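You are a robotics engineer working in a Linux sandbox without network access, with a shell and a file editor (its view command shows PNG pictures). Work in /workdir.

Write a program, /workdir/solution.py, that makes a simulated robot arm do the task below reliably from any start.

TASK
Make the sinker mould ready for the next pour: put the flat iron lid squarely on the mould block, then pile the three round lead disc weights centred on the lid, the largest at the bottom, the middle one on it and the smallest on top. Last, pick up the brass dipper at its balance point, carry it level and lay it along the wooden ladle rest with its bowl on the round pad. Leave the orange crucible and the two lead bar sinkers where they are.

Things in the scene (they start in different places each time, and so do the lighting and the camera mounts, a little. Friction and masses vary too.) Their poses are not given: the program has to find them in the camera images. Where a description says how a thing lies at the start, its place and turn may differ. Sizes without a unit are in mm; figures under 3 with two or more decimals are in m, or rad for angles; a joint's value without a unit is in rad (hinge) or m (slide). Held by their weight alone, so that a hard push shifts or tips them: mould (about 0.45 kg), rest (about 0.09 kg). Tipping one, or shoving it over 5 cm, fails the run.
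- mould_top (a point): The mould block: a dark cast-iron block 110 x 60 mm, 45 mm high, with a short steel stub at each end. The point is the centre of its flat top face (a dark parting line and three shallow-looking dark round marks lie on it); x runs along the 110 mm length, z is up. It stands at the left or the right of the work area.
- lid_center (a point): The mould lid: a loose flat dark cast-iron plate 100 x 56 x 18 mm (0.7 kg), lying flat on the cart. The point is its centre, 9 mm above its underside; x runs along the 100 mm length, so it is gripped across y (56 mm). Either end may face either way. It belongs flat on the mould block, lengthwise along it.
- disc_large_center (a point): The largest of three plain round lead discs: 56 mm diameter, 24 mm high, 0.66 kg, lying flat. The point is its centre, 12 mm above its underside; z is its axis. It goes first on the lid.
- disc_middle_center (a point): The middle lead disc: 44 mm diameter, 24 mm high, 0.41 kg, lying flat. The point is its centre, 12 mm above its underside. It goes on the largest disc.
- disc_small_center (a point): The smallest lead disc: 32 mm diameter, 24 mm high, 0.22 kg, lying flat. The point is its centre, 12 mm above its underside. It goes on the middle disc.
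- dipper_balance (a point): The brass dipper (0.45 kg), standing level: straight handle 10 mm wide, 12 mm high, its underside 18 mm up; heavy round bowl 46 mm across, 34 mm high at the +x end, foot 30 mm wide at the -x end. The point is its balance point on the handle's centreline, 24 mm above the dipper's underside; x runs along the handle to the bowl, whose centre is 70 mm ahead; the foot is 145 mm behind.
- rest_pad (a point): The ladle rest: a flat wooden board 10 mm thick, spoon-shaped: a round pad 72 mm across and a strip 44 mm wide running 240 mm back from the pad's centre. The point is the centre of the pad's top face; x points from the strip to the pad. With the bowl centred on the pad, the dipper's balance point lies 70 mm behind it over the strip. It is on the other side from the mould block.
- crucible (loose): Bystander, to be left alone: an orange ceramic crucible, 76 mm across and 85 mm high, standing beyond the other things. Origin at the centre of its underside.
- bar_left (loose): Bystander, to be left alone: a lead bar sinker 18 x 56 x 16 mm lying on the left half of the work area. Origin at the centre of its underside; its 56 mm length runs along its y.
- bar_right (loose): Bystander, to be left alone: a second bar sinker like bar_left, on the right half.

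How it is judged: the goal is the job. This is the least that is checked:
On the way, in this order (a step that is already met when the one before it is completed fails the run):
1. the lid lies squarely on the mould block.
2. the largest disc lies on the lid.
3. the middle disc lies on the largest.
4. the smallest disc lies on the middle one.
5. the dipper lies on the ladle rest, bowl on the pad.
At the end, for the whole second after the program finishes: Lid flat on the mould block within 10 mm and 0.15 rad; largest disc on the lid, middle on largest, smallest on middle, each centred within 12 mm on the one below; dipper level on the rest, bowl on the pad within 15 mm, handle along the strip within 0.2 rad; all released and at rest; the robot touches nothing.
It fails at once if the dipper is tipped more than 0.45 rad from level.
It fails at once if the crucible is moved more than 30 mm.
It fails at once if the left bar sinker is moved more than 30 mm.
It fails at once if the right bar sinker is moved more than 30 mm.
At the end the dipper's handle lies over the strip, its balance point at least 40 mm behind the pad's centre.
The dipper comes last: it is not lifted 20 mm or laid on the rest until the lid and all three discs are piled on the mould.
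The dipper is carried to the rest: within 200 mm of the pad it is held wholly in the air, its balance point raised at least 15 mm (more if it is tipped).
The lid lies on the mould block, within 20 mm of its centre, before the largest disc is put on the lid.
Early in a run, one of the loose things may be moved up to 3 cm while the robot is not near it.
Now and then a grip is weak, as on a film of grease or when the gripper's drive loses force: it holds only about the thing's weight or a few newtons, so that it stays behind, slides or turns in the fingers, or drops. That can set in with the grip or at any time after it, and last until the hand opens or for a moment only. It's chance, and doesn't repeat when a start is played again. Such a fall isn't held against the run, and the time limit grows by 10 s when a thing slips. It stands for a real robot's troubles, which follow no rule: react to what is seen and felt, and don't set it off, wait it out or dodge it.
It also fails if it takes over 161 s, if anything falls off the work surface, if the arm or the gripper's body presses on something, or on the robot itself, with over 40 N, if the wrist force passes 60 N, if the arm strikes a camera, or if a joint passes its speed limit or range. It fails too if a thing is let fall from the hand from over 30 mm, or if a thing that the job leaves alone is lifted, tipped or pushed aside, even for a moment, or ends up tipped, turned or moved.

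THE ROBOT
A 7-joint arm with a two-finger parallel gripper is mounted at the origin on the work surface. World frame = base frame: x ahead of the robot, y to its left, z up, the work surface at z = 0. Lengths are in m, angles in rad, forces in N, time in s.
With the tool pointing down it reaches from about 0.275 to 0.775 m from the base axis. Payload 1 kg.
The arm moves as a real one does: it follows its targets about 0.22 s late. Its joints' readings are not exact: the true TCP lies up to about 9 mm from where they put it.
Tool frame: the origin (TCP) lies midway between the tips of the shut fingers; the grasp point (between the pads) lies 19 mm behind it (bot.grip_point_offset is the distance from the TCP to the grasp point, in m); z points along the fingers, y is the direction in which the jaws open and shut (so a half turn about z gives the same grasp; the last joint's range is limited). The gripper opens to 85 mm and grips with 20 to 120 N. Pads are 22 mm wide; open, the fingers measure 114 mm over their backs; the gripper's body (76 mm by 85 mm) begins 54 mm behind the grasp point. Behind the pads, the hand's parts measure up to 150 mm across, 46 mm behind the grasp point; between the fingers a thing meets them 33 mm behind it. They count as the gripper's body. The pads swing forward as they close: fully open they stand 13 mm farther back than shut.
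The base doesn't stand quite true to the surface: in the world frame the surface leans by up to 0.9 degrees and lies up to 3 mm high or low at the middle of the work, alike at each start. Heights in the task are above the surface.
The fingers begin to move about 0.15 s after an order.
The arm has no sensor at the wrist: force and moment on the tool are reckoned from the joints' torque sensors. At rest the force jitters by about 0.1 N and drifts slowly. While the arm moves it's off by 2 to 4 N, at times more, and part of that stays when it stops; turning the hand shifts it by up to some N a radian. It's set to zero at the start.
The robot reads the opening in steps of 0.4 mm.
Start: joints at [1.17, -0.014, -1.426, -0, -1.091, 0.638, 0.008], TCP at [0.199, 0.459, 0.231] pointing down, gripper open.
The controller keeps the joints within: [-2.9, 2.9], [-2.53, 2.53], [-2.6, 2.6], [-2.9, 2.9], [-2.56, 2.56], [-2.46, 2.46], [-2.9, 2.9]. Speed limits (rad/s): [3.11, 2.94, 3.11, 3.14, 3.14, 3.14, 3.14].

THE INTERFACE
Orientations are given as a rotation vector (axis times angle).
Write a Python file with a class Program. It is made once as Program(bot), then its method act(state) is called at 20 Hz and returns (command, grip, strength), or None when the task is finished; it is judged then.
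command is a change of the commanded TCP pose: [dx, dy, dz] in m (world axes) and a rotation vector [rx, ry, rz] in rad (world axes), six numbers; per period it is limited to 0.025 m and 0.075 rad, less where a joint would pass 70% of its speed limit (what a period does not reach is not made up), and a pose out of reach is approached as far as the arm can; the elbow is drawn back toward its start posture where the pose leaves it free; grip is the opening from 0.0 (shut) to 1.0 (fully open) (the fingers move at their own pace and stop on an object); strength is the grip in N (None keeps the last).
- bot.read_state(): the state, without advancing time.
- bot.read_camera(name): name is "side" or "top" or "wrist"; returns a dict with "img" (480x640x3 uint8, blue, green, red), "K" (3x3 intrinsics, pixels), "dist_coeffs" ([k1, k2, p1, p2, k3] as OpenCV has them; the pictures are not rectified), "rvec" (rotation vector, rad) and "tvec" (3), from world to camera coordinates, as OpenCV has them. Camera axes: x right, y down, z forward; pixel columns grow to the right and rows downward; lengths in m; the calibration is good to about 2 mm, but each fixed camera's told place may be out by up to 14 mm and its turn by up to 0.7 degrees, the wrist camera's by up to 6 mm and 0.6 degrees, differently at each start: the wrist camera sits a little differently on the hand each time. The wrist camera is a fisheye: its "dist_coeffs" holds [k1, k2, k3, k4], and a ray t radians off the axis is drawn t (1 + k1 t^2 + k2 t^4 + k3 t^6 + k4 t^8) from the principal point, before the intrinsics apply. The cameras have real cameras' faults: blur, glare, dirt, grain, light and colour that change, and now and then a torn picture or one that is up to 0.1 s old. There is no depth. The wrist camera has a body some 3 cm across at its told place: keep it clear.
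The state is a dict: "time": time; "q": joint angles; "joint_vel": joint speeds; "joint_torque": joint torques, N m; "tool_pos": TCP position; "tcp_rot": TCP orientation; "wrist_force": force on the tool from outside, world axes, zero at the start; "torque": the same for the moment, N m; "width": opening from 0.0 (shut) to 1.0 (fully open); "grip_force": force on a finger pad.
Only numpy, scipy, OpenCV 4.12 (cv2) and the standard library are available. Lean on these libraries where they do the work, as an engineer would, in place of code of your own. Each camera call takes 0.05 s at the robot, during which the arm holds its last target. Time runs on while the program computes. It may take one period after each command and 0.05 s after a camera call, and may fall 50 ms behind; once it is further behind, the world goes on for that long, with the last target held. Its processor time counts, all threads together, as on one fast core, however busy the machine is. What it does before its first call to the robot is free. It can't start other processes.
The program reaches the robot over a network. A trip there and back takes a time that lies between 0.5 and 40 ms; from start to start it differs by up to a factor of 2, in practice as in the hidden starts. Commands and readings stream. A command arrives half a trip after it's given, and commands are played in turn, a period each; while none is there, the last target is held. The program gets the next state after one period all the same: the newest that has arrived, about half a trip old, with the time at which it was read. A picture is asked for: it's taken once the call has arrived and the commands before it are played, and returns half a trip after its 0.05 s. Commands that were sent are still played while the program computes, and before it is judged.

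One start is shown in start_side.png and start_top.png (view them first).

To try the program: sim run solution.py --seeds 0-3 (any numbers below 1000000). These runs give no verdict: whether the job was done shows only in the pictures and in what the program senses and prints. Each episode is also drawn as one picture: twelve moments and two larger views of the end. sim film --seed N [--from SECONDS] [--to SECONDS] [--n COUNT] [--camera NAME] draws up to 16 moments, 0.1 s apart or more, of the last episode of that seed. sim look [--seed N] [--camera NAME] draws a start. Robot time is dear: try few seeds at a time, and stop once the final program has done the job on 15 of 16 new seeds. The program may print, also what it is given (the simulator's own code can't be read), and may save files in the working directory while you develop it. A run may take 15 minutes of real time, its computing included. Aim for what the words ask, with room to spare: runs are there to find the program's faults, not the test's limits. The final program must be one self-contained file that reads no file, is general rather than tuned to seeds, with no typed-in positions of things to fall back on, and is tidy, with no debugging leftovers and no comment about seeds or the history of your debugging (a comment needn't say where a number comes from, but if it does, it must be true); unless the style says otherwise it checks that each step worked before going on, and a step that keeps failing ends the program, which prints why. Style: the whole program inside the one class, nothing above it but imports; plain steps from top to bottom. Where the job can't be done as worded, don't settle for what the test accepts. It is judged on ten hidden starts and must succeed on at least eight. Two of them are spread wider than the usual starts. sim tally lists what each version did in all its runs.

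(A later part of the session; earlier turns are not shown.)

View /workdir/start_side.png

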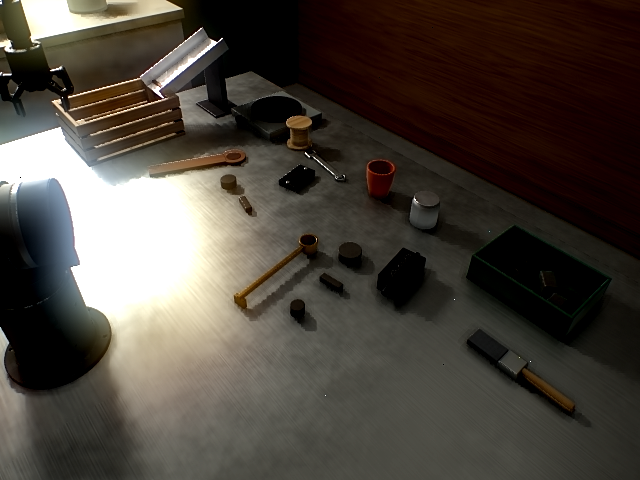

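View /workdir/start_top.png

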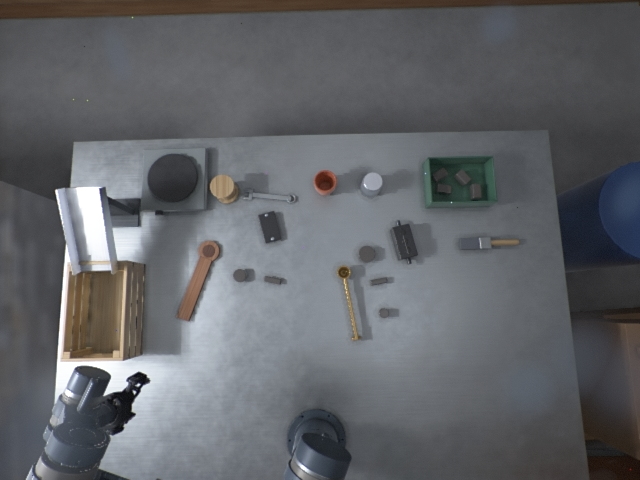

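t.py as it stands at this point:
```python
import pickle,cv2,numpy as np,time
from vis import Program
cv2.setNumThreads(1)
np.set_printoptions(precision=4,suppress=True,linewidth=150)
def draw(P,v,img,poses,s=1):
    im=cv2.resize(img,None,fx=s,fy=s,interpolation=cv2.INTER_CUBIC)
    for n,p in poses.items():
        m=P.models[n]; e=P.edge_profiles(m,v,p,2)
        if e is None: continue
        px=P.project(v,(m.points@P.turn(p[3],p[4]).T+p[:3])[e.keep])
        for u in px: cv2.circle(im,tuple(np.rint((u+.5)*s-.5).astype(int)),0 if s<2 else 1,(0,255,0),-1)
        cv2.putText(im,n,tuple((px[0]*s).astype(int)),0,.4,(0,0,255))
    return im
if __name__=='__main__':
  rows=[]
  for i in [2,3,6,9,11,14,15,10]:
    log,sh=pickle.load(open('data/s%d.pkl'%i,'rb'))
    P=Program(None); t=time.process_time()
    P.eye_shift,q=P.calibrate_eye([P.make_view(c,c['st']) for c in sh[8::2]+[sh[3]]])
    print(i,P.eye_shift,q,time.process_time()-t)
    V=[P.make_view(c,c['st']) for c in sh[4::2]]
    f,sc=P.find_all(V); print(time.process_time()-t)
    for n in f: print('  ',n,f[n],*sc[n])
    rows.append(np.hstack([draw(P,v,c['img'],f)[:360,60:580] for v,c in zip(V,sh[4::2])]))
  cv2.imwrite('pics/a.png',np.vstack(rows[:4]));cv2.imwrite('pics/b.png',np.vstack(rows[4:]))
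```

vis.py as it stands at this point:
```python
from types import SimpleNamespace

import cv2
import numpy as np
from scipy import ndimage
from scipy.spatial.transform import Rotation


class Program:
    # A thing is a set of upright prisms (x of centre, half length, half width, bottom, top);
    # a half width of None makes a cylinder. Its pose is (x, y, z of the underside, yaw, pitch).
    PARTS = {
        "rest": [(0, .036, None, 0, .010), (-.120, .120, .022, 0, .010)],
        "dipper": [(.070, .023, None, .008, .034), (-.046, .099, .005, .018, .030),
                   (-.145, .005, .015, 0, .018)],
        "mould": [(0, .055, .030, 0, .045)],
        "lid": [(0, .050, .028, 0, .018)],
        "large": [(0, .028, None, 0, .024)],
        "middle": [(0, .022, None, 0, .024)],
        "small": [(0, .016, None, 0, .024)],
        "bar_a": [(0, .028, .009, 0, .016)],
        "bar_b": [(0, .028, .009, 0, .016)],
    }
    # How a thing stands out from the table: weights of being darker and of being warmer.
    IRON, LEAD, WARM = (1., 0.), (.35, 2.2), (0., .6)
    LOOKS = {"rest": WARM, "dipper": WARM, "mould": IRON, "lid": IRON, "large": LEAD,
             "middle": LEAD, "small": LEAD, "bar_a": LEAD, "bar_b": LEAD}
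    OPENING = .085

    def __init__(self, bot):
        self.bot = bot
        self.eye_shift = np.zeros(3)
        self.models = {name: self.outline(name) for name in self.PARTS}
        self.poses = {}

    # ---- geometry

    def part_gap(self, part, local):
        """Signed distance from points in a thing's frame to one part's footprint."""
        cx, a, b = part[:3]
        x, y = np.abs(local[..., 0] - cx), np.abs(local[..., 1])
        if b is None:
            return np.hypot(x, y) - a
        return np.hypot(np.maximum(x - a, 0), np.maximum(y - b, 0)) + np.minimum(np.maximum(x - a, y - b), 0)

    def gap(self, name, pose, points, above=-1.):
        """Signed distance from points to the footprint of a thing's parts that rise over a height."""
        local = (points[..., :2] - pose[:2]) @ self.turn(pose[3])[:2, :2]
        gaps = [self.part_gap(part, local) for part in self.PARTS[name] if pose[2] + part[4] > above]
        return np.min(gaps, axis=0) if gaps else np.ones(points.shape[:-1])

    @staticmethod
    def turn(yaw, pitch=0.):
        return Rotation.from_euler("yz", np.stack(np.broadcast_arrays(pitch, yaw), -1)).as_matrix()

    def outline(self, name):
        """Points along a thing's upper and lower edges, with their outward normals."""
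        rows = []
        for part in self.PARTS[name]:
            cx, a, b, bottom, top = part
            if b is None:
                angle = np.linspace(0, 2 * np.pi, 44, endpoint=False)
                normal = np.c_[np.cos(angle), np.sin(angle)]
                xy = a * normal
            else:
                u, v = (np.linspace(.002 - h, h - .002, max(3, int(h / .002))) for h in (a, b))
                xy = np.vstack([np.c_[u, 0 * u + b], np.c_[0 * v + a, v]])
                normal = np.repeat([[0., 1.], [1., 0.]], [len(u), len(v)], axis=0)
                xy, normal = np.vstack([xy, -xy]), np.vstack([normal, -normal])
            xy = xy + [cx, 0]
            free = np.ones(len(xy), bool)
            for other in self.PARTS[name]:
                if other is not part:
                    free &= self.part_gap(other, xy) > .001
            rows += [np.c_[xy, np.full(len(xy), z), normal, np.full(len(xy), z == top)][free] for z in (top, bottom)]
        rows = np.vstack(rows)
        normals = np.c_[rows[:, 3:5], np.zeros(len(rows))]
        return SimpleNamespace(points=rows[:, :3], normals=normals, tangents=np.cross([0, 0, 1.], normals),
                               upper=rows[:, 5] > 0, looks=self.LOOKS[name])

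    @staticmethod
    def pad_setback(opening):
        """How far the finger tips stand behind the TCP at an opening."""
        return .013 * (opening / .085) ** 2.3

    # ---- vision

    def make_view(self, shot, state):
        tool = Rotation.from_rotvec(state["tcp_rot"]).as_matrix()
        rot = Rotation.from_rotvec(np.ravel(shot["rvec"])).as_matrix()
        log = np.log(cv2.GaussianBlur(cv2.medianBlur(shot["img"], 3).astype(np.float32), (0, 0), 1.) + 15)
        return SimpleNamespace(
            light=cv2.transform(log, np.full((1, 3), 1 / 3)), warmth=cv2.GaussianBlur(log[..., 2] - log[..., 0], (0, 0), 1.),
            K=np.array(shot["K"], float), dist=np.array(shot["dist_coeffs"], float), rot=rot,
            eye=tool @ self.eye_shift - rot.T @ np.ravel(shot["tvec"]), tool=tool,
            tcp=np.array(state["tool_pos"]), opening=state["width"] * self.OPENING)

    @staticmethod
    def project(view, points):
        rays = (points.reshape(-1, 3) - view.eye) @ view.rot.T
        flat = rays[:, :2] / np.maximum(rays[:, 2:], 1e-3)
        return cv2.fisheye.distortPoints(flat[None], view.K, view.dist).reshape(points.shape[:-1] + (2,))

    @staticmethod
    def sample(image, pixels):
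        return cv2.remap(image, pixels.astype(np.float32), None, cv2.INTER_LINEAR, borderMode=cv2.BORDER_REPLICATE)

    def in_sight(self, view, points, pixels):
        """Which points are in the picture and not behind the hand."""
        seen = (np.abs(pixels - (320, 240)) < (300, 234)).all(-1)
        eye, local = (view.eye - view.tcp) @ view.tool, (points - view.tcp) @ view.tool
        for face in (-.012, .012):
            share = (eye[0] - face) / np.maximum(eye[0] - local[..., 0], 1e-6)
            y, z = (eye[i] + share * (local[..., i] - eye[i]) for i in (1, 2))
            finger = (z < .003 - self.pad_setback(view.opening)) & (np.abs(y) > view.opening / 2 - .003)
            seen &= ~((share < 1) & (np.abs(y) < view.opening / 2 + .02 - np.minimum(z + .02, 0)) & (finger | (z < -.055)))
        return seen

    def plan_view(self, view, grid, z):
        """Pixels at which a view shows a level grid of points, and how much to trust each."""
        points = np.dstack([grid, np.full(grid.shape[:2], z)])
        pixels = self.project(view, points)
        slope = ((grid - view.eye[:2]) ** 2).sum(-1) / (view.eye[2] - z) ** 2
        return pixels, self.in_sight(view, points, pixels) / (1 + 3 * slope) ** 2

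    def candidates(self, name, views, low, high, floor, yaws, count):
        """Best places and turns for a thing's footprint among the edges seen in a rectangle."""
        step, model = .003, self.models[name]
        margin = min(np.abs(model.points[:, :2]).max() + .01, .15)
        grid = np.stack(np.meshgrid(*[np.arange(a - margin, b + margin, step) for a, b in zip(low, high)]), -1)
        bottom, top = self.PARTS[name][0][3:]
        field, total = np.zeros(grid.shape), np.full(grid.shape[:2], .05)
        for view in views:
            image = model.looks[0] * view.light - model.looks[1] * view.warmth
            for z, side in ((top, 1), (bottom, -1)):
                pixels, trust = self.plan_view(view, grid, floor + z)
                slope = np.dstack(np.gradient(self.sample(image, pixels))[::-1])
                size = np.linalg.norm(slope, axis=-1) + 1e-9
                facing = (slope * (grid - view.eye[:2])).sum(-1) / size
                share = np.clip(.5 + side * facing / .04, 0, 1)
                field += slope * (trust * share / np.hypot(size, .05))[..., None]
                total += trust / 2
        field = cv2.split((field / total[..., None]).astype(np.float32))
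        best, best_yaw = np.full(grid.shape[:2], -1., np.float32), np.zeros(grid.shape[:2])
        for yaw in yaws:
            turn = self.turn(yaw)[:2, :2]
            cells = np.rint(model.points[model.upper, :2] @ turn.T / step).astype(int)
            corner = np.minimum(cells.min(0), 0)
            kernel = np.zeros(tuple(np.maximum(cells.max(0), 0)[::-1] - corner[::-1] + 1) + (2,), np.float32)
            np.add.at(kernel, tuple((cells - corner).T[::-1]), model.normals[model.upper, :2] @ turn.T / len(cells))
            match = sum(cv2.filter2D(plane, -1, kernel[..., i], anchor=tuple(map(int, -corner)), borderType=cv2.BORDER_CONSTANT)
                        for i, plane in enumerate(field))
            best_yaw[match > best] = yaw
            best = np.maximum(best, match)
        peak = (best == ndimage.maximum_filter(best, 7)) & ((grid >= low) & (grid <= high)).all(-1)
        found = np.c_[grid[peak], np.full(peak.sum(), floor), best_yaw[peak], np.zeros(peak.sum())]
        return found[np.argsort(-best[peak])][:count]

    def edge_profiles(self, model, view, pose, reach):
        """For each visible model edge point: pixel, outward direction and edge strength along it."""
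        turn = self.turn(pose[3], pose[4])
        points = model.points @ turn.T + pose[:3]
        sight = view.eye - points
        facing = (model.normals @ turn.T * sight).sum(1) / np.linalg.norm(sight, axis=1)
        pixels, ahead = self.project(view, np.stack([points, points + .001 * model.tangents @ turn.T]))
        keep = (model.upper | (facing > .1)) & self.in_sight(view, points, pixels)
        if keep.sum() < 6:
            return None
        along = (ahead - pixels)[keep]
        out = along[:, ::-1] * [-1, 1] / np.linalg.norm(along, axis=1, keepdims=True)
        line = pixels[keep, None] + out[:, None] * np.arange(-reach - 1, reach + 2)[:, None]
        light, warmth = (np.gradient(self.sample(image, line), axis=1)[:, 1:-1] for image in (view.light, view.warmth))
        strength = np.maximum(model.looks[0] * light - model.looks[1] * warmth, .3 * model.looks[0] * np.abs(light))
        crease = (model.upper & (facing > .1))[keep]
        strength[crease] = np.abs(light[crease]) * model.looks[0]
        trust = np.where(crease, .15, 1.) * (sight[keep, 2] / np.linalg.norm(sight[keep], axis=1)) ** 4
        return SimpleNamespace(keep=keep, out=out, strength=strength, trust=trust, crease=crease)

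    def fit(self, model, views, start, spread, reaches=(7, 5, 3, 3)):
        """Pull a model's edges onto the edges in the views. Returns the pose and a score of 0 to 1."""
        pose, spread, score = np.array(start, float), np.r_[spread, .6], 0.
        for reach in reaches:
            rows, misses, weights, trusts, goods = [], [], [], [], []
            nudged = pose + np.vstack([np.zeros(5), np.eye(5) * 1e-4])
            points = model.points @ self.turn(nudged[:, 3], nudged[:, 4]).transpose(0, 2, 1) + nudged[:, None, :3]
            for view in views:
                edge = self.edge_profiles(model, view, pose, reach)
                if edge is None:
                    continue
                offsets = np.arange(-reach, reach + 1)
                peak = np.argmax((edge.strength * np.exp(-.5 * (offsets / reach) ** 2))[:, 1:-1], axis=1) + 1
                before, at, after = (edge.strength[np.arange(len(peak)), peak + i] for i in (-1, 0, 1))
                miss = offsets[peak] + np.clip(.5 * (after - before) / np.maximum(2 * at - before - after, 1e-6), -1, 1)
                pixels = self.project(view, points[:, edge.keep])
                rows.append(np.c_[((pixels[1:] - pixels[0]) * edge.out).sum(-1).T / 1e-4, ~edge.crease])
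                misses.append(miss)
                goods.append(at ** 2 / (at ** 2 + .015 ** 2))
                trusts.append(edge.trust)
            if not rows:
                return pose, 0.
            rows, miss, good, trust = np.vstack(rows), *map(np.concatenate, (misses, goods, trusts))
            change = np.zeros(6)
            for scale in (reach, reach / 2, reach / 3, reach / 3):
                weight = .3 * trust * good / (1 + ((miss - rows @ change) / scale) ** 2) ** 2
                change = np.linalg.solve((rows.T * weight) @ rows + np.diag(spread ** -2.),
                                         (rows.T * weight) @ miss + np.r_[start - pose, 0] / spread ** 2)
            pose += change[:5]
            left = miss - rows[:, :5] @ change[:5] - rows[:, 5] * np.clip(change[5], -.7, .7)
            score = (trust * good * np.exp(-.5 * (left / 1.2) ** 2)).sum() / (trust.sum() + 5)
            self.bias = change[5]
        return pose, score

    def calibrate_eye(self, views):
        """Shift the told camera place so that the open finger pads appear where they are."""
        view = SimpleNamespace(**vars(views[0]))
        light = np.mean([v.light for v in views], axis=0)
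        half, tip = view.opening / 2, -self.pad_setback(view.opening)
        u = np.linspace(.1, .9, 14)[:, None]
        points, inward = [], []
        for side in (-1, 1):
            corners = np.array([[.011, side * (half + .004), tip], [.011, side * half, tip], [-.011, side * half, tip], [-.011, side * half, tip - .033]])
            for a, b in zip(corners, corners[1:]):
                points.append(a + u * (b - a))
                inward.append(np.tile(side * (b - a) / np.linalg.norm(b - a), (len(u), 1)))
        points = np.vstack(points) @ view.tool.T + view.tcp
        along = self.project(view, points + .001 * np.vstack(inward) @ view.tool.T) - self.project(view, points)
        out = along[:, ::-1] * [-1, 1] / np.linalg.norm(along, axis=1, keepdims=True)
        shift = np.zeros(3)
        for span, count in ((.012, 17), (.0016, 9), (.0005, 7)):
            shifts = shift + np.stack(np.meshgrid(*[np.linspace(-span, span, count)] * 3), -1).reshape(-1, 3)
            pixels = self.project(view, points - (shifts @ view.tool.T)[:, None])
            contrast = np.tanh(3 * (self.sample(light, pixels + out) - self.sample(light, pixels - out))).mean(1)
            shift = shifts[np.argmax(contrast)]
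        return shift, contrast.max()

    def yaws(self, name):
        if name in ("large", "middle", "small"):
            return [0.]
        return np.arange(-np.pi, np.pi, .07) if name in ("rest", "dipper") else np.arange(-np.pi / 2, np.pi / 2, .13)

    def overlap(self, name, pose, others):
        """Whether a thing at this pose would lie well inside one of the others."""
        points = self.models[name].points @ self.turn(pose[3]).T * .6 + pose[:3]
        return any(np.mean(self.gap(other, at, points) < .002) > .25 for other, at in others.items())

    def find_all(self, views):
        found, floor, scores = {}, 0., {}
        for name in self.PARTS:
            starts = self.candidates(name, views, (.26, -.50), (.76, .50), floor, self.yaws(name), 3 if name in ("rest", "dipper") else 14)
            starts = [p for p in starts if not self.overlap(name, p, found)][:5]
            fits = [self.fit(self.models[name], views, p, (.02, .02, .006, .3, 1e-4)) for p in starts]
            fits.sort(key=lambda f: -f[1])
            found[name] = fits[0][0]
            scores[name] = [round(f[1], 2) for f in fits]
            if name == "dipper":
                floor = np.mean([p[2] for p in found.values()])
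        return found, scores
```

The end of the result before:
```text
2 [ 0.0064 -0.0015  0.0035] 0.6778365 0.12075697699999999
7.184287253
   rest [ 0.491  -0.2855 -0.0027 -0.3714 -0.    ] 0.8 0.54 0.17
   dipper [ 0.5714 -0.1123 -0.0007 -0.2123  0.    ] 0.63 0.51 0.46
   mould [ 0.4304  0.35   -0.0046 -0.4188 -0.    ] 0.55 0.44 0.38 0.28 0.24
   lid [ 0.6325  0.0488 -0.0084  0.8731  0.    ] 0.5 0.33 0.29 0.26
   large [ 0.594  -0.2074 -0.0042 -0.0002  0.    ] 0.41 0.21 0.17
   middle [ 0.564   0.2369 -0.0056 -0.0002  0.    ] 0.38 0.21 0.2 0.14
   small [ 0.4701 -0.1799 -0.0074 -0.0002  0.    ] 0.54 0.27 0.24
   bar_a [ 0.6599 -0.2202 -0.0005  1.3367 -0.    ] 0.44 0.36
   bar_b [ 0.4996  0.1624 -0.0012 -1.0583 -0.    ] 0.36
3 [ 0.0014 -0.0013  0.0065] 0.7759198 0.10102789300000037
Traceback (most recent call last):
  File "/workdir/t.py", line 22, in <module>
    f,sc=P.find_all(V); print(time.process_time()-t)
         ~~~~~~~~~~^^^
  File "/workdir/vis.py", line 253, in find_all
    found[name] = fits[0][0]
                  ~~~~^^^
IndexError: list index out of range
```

```bash
cd /workdir; python3 - <<'E'
s=open('vis.py').read()
s=s.replace("yaws, count):","yaws, others):")
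s=s.replace("        field = cv2.split(","        for other, at in others.items():\n            field[self.gap(other, at, grid) < .004] = 0\n        field = cv2.split(")
s=s.replace("[np.argsort(-best[peak])][:count]","[np.argsort(-best[peak])][:20]")
s=s.replace('3 if name in ("rest", "dipper") else 14)','found)')
open('vis.py','w').write(s)
E
OMP_NUM_THREADS=1 python3 -m cProfile -s tottime t.py | head -120
```

```text
2 [ 0.0064 -0.0015  0.0035] 0.6778365 0.12529607799999998
6.340451906
   rest [ 0.491  -0.2855 -0.0027 -0.3714 -0.    ] 0.8 0.54 0.33 0.25 0.17
   dipper [ 0.5714 -0.1123 -0.0007 -0.2123  0.    ] 0.63 0.51 0.46 0.46 0.38
   mould [ 0.4304  0.35   -0.0046 -0.4188 -0.    ] 0.55 0.44 0.38 0.28 0.24
   lid [ 0.6325  0.0488 -0.0084  0.8731  0.    ] 0.5 0.34 0.29 0.26 0.18
   large [ 0.594  -0.2074 -0.0042 -0.0002  0.    ] 0.41 0.21 0.17 0.17 0.13
   middle [ 0.564   0.2369 -0.0056 -0.0002  0.    ] 0.38 0.21 0.2 0.16 0.14
   small [ 0.4701 -0.1799 -0.0074 -0.0002  0.    ] 0.54 0.27 0.24 0.22 0.17
   bar_a [ 0.6599 -0.2202 -0.0005  1.3367 -0.    ] 0.44 0.36 0.27 0.19
   bar_b [ 0.4996  0.1624 -0.0012 -1.0583 -0.    ] 0.36 0.27 0.19
3 [ 0.0014 -0.0013  0.0065] 0.7759198 0.07660861699999977
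7.6229207809999995
   rest [ 0.4878  0.3046  0.0031 -0.2866 -0.    ] 0.59 0.4 0.27 0.18 0.17
   dipper [ 0.5274  0.026  -0.0018  0.0908 -0.    ] 0.62 0.54 0.5 0.49 0.41
   mould [ 0.5644 -0.2914 -0.0078  0.0776 -0.    ] 0.71 0.51 0.39 0.35 0.23
   lid [ 0.5556 -0.3534 -0.0041  0.0846 -0.    ] 0.48 0.41 0.34 0.32 0.21
   large [ 0.4864 -0.1477 -0.0076 -0.0006  0.    ] 0.59 0.3 0.24 0.19 0.18
   middle [ 0.5854 -0.0531 -0.0037 -0.0003  0.    ] 0.53 0.28 0.23 0.21 0.19
   small [ 0.6567  0.2339 -0.0038 -0.0002  0.    ] 0.62 0.37 0.29 0.28 0.25
   bar_a [ 0.5569  0.1069 -0.     -1.5003  0.    ] 0.47 0.38 0.36 0.33 0.3
   bar_b [ 0.5688 -0.1302 -0.0067 -1.2239 -0.    ] 0.38 0.36 0.33 0.3 0.27
6 [ 0.0019 -0.0026  0.0082] 0.69459087 0.0806190640000004
7.7133492560000025
   rest [ 0.6247 -0.3733 -0.0057 -0.1408 -0.    ] 0.8 0.61 0.55 0.18 0.17
   dipper [ 0.5591 -0.0629 -0.0026 -0.04    0.    ] 0.66 0.55 0.51 0.51 0.44
   mould [ 0.5361  0.0279 -0.0105  0.7801  0.    ] 0.45 0.4 0.29 0.29 0.26
   lid [ 0.4575  0.3514 -0.0041 -0.1624  0.    ] 0.4 0.37 0.3 0.27 0.27
   large [ 0.6788  0.2405 -0.0043  0.      0.    ] 0.52 0.35 0.26 0.23 0.16
   middle [ 0.6137 -0.1629 -0.0067 -0.0002  0.    ] 0.5 0.26 0.24 0.2 0.19
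   small [ 0.4521 -0.193  -0.0081 -0.0001  0.    ] 0.46 0.35 0.35 0.34 0.33
   bar_a [ 0.5448 -0.1627 -0.0076  1.4486  0.    ] 0.6 0.6 0.38 0.25
   bar_b [ 0.5208  0.1637 -0.0063 -1.4885  0.    ] 0.6 0.38 0.25
9 [ 0.0018 -0.0032  0.0058] 0.6991798 0.1026877380000002
7.241386064
   rest [0.5348 0.4466 0.0031 0.3328 0.    ] 0.73 0.61 0.5 0.25 0.18
   dipper [ 0.4564 -0.083  -0.0027 -0.2148  0.    ] 0.69 0.58 0.52 0.47 0.36
   mould [ 0.4398 -0.265  -0.0066  0.2732 -0.    ] 0.73 0.42 0.26 0.23 0.19
   lid [ 0.3777  0.1929 -0.0063  0.0577 -0.    ] 0.53 0.39 0.36 0.29 0.26
   large [ 0.6869 -0.1483 -0.0039 -0.0002  0.    ] 0.52 0.24 0.21 0.17 0.16
   middle [ 0.6627  0.2151 -0.0037 -0.0001 -0.    ] 0.42 0.23 0.23 0.17 0.15
   small [ 0.4628 -0.1487 -0.005  -0.0001  0.    ] 0.66 0.35 0.32 0.31 0.24
   bar_a [ 0.7613  0.4312  0.0001 -1.5935  0.    ] 0.46 0.44 0.39 0.39 0.37
   bar_b [ 0.5727  0.1348 -0.0021  1.3527  0.    ] 0.39 0.39 0.37 0.32 0.3
11 [ 0.0065 -0.0026  0.003 ] 0.78738177 0.10809657599999767
7.401715519
   rest [ 0.4627 -0.3873 -0.0032 -0.3062 -0.    ] 0.79 0.55 0.27 0.26 0.21
   dipper [ 0.4777 -0.0422 -0.0024 -0.194   0.    ] 0.64 0.6 0.59 0.5 0.37
   mould [ 0.4799  0.2861 -0.0058 -0.4747 -0.    ] 0.66 0.39 0.37 0.35 0.29
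   lid [ 0.6062  0.0058 -0.0012  1.125  -0.    ] 0.64 0.39 0.31 0.28 0.18
   large [ 0.5285 -0.2641 -0.0075 -0.0004 -0.    ] 0.73 0.32 0.19 0.17 0.17
   middle [ 0.4069 -0.2567 -0.0065 -0.0001  0.    ] 0.68 0.35 0.2 0.2 0.18
   small [ 0.5035  0.1346 -0.0059  0.     -0.    ] 0.66 0.29 0.28 0.27 0.24
   bar_a [ 0.5672 -0.1633 -0.0025  1.2565 -0.    ] 0.6 0.58 0.41 0.4 0.39
   bar_b [ 0.5951  0.1597 -0.0016  1.4633  0.    ] 0.58 0.41 0.4 0.39 0.38
14 [ 0.0046 -0.0021  0.005 ] 0.6537698 0.11208029099999806
8.056031951000001
   rest [0.6491 0.266  0.0113 0.1598 0.    ] 0.55 0.48 0.47 0.37 0.18
   dipper [ 0.5388  0.0166 -0.0007  0.2081 -0.    ] 0.64 0.53 0.53 0.48 0.47
   mould [ 0.5179 -0.4359 -0.0024  0.3357 -0.    ] 0.63 0.43 0.3 0.29 0.26
   lid [ 0.519   0.0811 -0.0047 -0.331  -0.    ] 0.66 0.39 0.37 0.33 0.29
   large [ 0.5676 -0.0493 -0.0055 -0.0006  0.    ] 0.62 0.39 0.3 0.22 0.22
   middle [ 0.6416  0.1685 -0.0033 -0.0005  0.    ] 0.6 0.41 0.3 0.29 0.29
   small [ 0.6192 -0.166  -0.0072 -0.0005  0.    ] 0.61 0.36 0.35 0.33 0.31
   bar_a [ 0.5558 -0.195   0.0052  1.3226 -0.    ] 0.5 0.47 0.37 0.36 0.35
   bar_b [ 0.7543  0.3642  0.0048 -1.5758 -0.    ] 0.48 0.47 0.37 0.36 0.35
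15 [0.0006 0.0045 0.0084] 0.797205 0.10559800099999705
7.525559528000002
   rest [ 0.5344 -0.3935 -0.0068 -0.1305  0.    ] 0.78 0.62 0.54 0.32 0.29
   dipper [ 0.6437  0.0024 -0.0025 -0.1264 -0.    ] 0.6 0.48 0.45 0.43 0.42
   mould [ 0.5434  0.3238 -0.0031 -0.4545 -0.    ] 0.54 0.43 0.35 0.28 0.24
   lid [ 0.5922  0.0691 -0.0043 -0.7634  0.    ] 0.64 0.41 0.31 0.31 0.24
   large [ 0.5445 -0.1372 -0.0095 -0.0002  0.    ] 0.71 0.32 0.29 0.2 0.2
   middle [ 0.4476  0.2726 -0.0054  0.0001  0.    ] 0.69 0.3 0.28 0.27 0.19
   small [ 0.4755 -0.0692 -0.0096 -0.0001  0.    ] 0.73 0.41 0.39 0.35 0.3
   bar_a [ 0.5417 -0.2091 -0.0061 -1.6578 -0.    ] 0.5 0.42 0.38 0.34 0.28
   bar_b [ 0.5642  0.179  -0.0061 -1.6185 -0.    ] 0.42 0.4 0.38 0.34 0.28
10 [0.0055 0.0028 0.0016] 0.8096152 0.09275404099999918
7.703889007000001
   rest [ 0.5482 -0.2565 -0.004   0.2657 -0.    ] 0.83 0.69 0.56 0.56 0.45
   dipper [ 0.6121  0.1     0.0014  0.0816 -0.    ] 0.48 0.39 0.38 0.29 0.17
   mould [ 0.6339  0.3307 -0.0011 -0.3544  0.    ] 0.65 0.43 0.38 0.25 0.19
   lid [ 0.5328 -0.0992 -0.0075 -0.0152 -0.    ] 0.71 0.34 0.33 0.31 0.3
   large [ 0.615   0.1886 -0.0043 -0.0002  0.    ] 0.54 0.27 0.23 0.2 0.17
   middle [ 0.6629 -0.2069 -0.0067 -0.0003  0.    ] 0.57 0.32 0.25 0.17 0.15
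   small [ 0.404   0.1435 -0.0053 -0.0001  0.    ] 0.64 0.29 0.27 0.26 0.17
   bar_a [ 0.525   0.135  -0.0016  1.4133 -0.    ] 0.65 0.62 0.36 0.35 0.34
   bar_b [ 0.431  -0.1168 -0.0014  1.2202  0.    ] 0.62 0.36 0.35 0.34 0.34
         2586532 function calls (2570035 primitive calls) in 61.258 seconds

   Ordered by: internal time

   ncalls  tottime  percall  cumtime  percall filename:lineno(function)
     4528   32.800    0.007   32.800    0.007 {filter2D}
    59328    4.102    0.000    4.102    0.000 {method 'reduce' of 'numpy.ufunc' objects}
       72    3.591    0.050   52.211    0.725 vis.py:126(candidates)
     6528    3.223    0.000    4.867    0.001 vis.py:108(in_sight)
    12520    2.305    0.000    4.110    0.000 vis.py:98(project)
    12520    1.735    0.000    1.735    0.000 {distortPoints}
    12528    1.072    0.000    1.072    0.000 {remap}
     5952    1.006    0.000    3.792    0.001 vis.py:161(edge_profiles)
      354    0.809    0.002    5.896    0.017 vis.py:181(fit)
    15396    0.778    0.000    1.439    0.000 vis.py:52(turn)
      576    0.775    0.001    9.612    0.017 vis.py:119(plan_view)
    39168    0.765    0.000    0.765    0.000 vis.py:114(<genexpr>)
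     7282    0.702    0.000    0.702    0.000 vis.py:38(part_gap)
    12480    0.628    0.000    0.881    0.000 _function_base_impl.py:994(gradient)
     2264    0.584    0.000   33.573    0.015 {built-in method builtins.sum}
     1152    0.576    0.000    0.595    0.001 _shape_base_impl.py:676(dstack)
        2    0.341    0.171    0.341    0.171 {imwrite}
     4036    0.284    0.000    1.282    0.000 vis.py:46(gap)
    50290    0.280    0.000    0.280    0.000 {method 'astype' of 'numpy.ndarray' objects}
    21444    0.260    0.000    0.290    0.000 shape_base.py:380(stack)
    12170    0.245    0.000    0.340    0.000 _index_tricks_impl.py:344(__getitem__)
    18488    0.220    0.000    1.253    0.000 _linalg.py:2623(norm)
      112    0.209    0.002    0.209    0.002 {GaussianBlur}
     6792    0.190    0.000   32.990    0.005 vis.py:153(<genexpr>)
       32    0.179    0.006    0.461    0.014 t.py:5(draw)
      144    0.142    0.001    0.142    0.001 {built-in method scipy.ndimage._nd_image.min_or_max_filter1d}
        8    0.129    0.016    0.631    0.079 vis.py:215(calibrate_eye)
```

```bash
cd /workdir; cat > t2.py <<'E'
from t import *
rows=[]
for i in [3,6,11,14,10]:
    log,sh=pickle.load(open('data/s%d.pkl'%i,'rb'))
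    P=Program(None)
    P.eye_shift,q=P.calibrate_eye([P.make_view(c,c['st']) for c in sh[8::2]+[sh[3]]])
    V=[P.make_view(c,c['st']) for c in sh[4::2]]
    f,sc=P.find_all(V); r=[]
    for n in ['rest','dipper','mould','lid','large','bar_a']:
        k=np.argmin([np.linalg.norm(v.eye[:2]-f[n][:2]) for v in V])
        g=(255*(sh[4+2*k]['img']/255.)**.7).astype(np.uint8)
        im=np.pad(draw(P,V[k],g,{n:f[n]},3),((200,200),(200,200),(0,0)))
        u=(P.project(V[k],f[n][None,:3]+[0,0,.02])[0]*3).astype(int)+200
        r.append(im[u[1]-190:u[1]+190,u[0]-160:u[0]+160])
    rows.append(np.hstack(r))
cv2.imwrite('pics/a.png',np.vstack(rows))
E
python3 t2.py
```

View /workdir/pics/a.png

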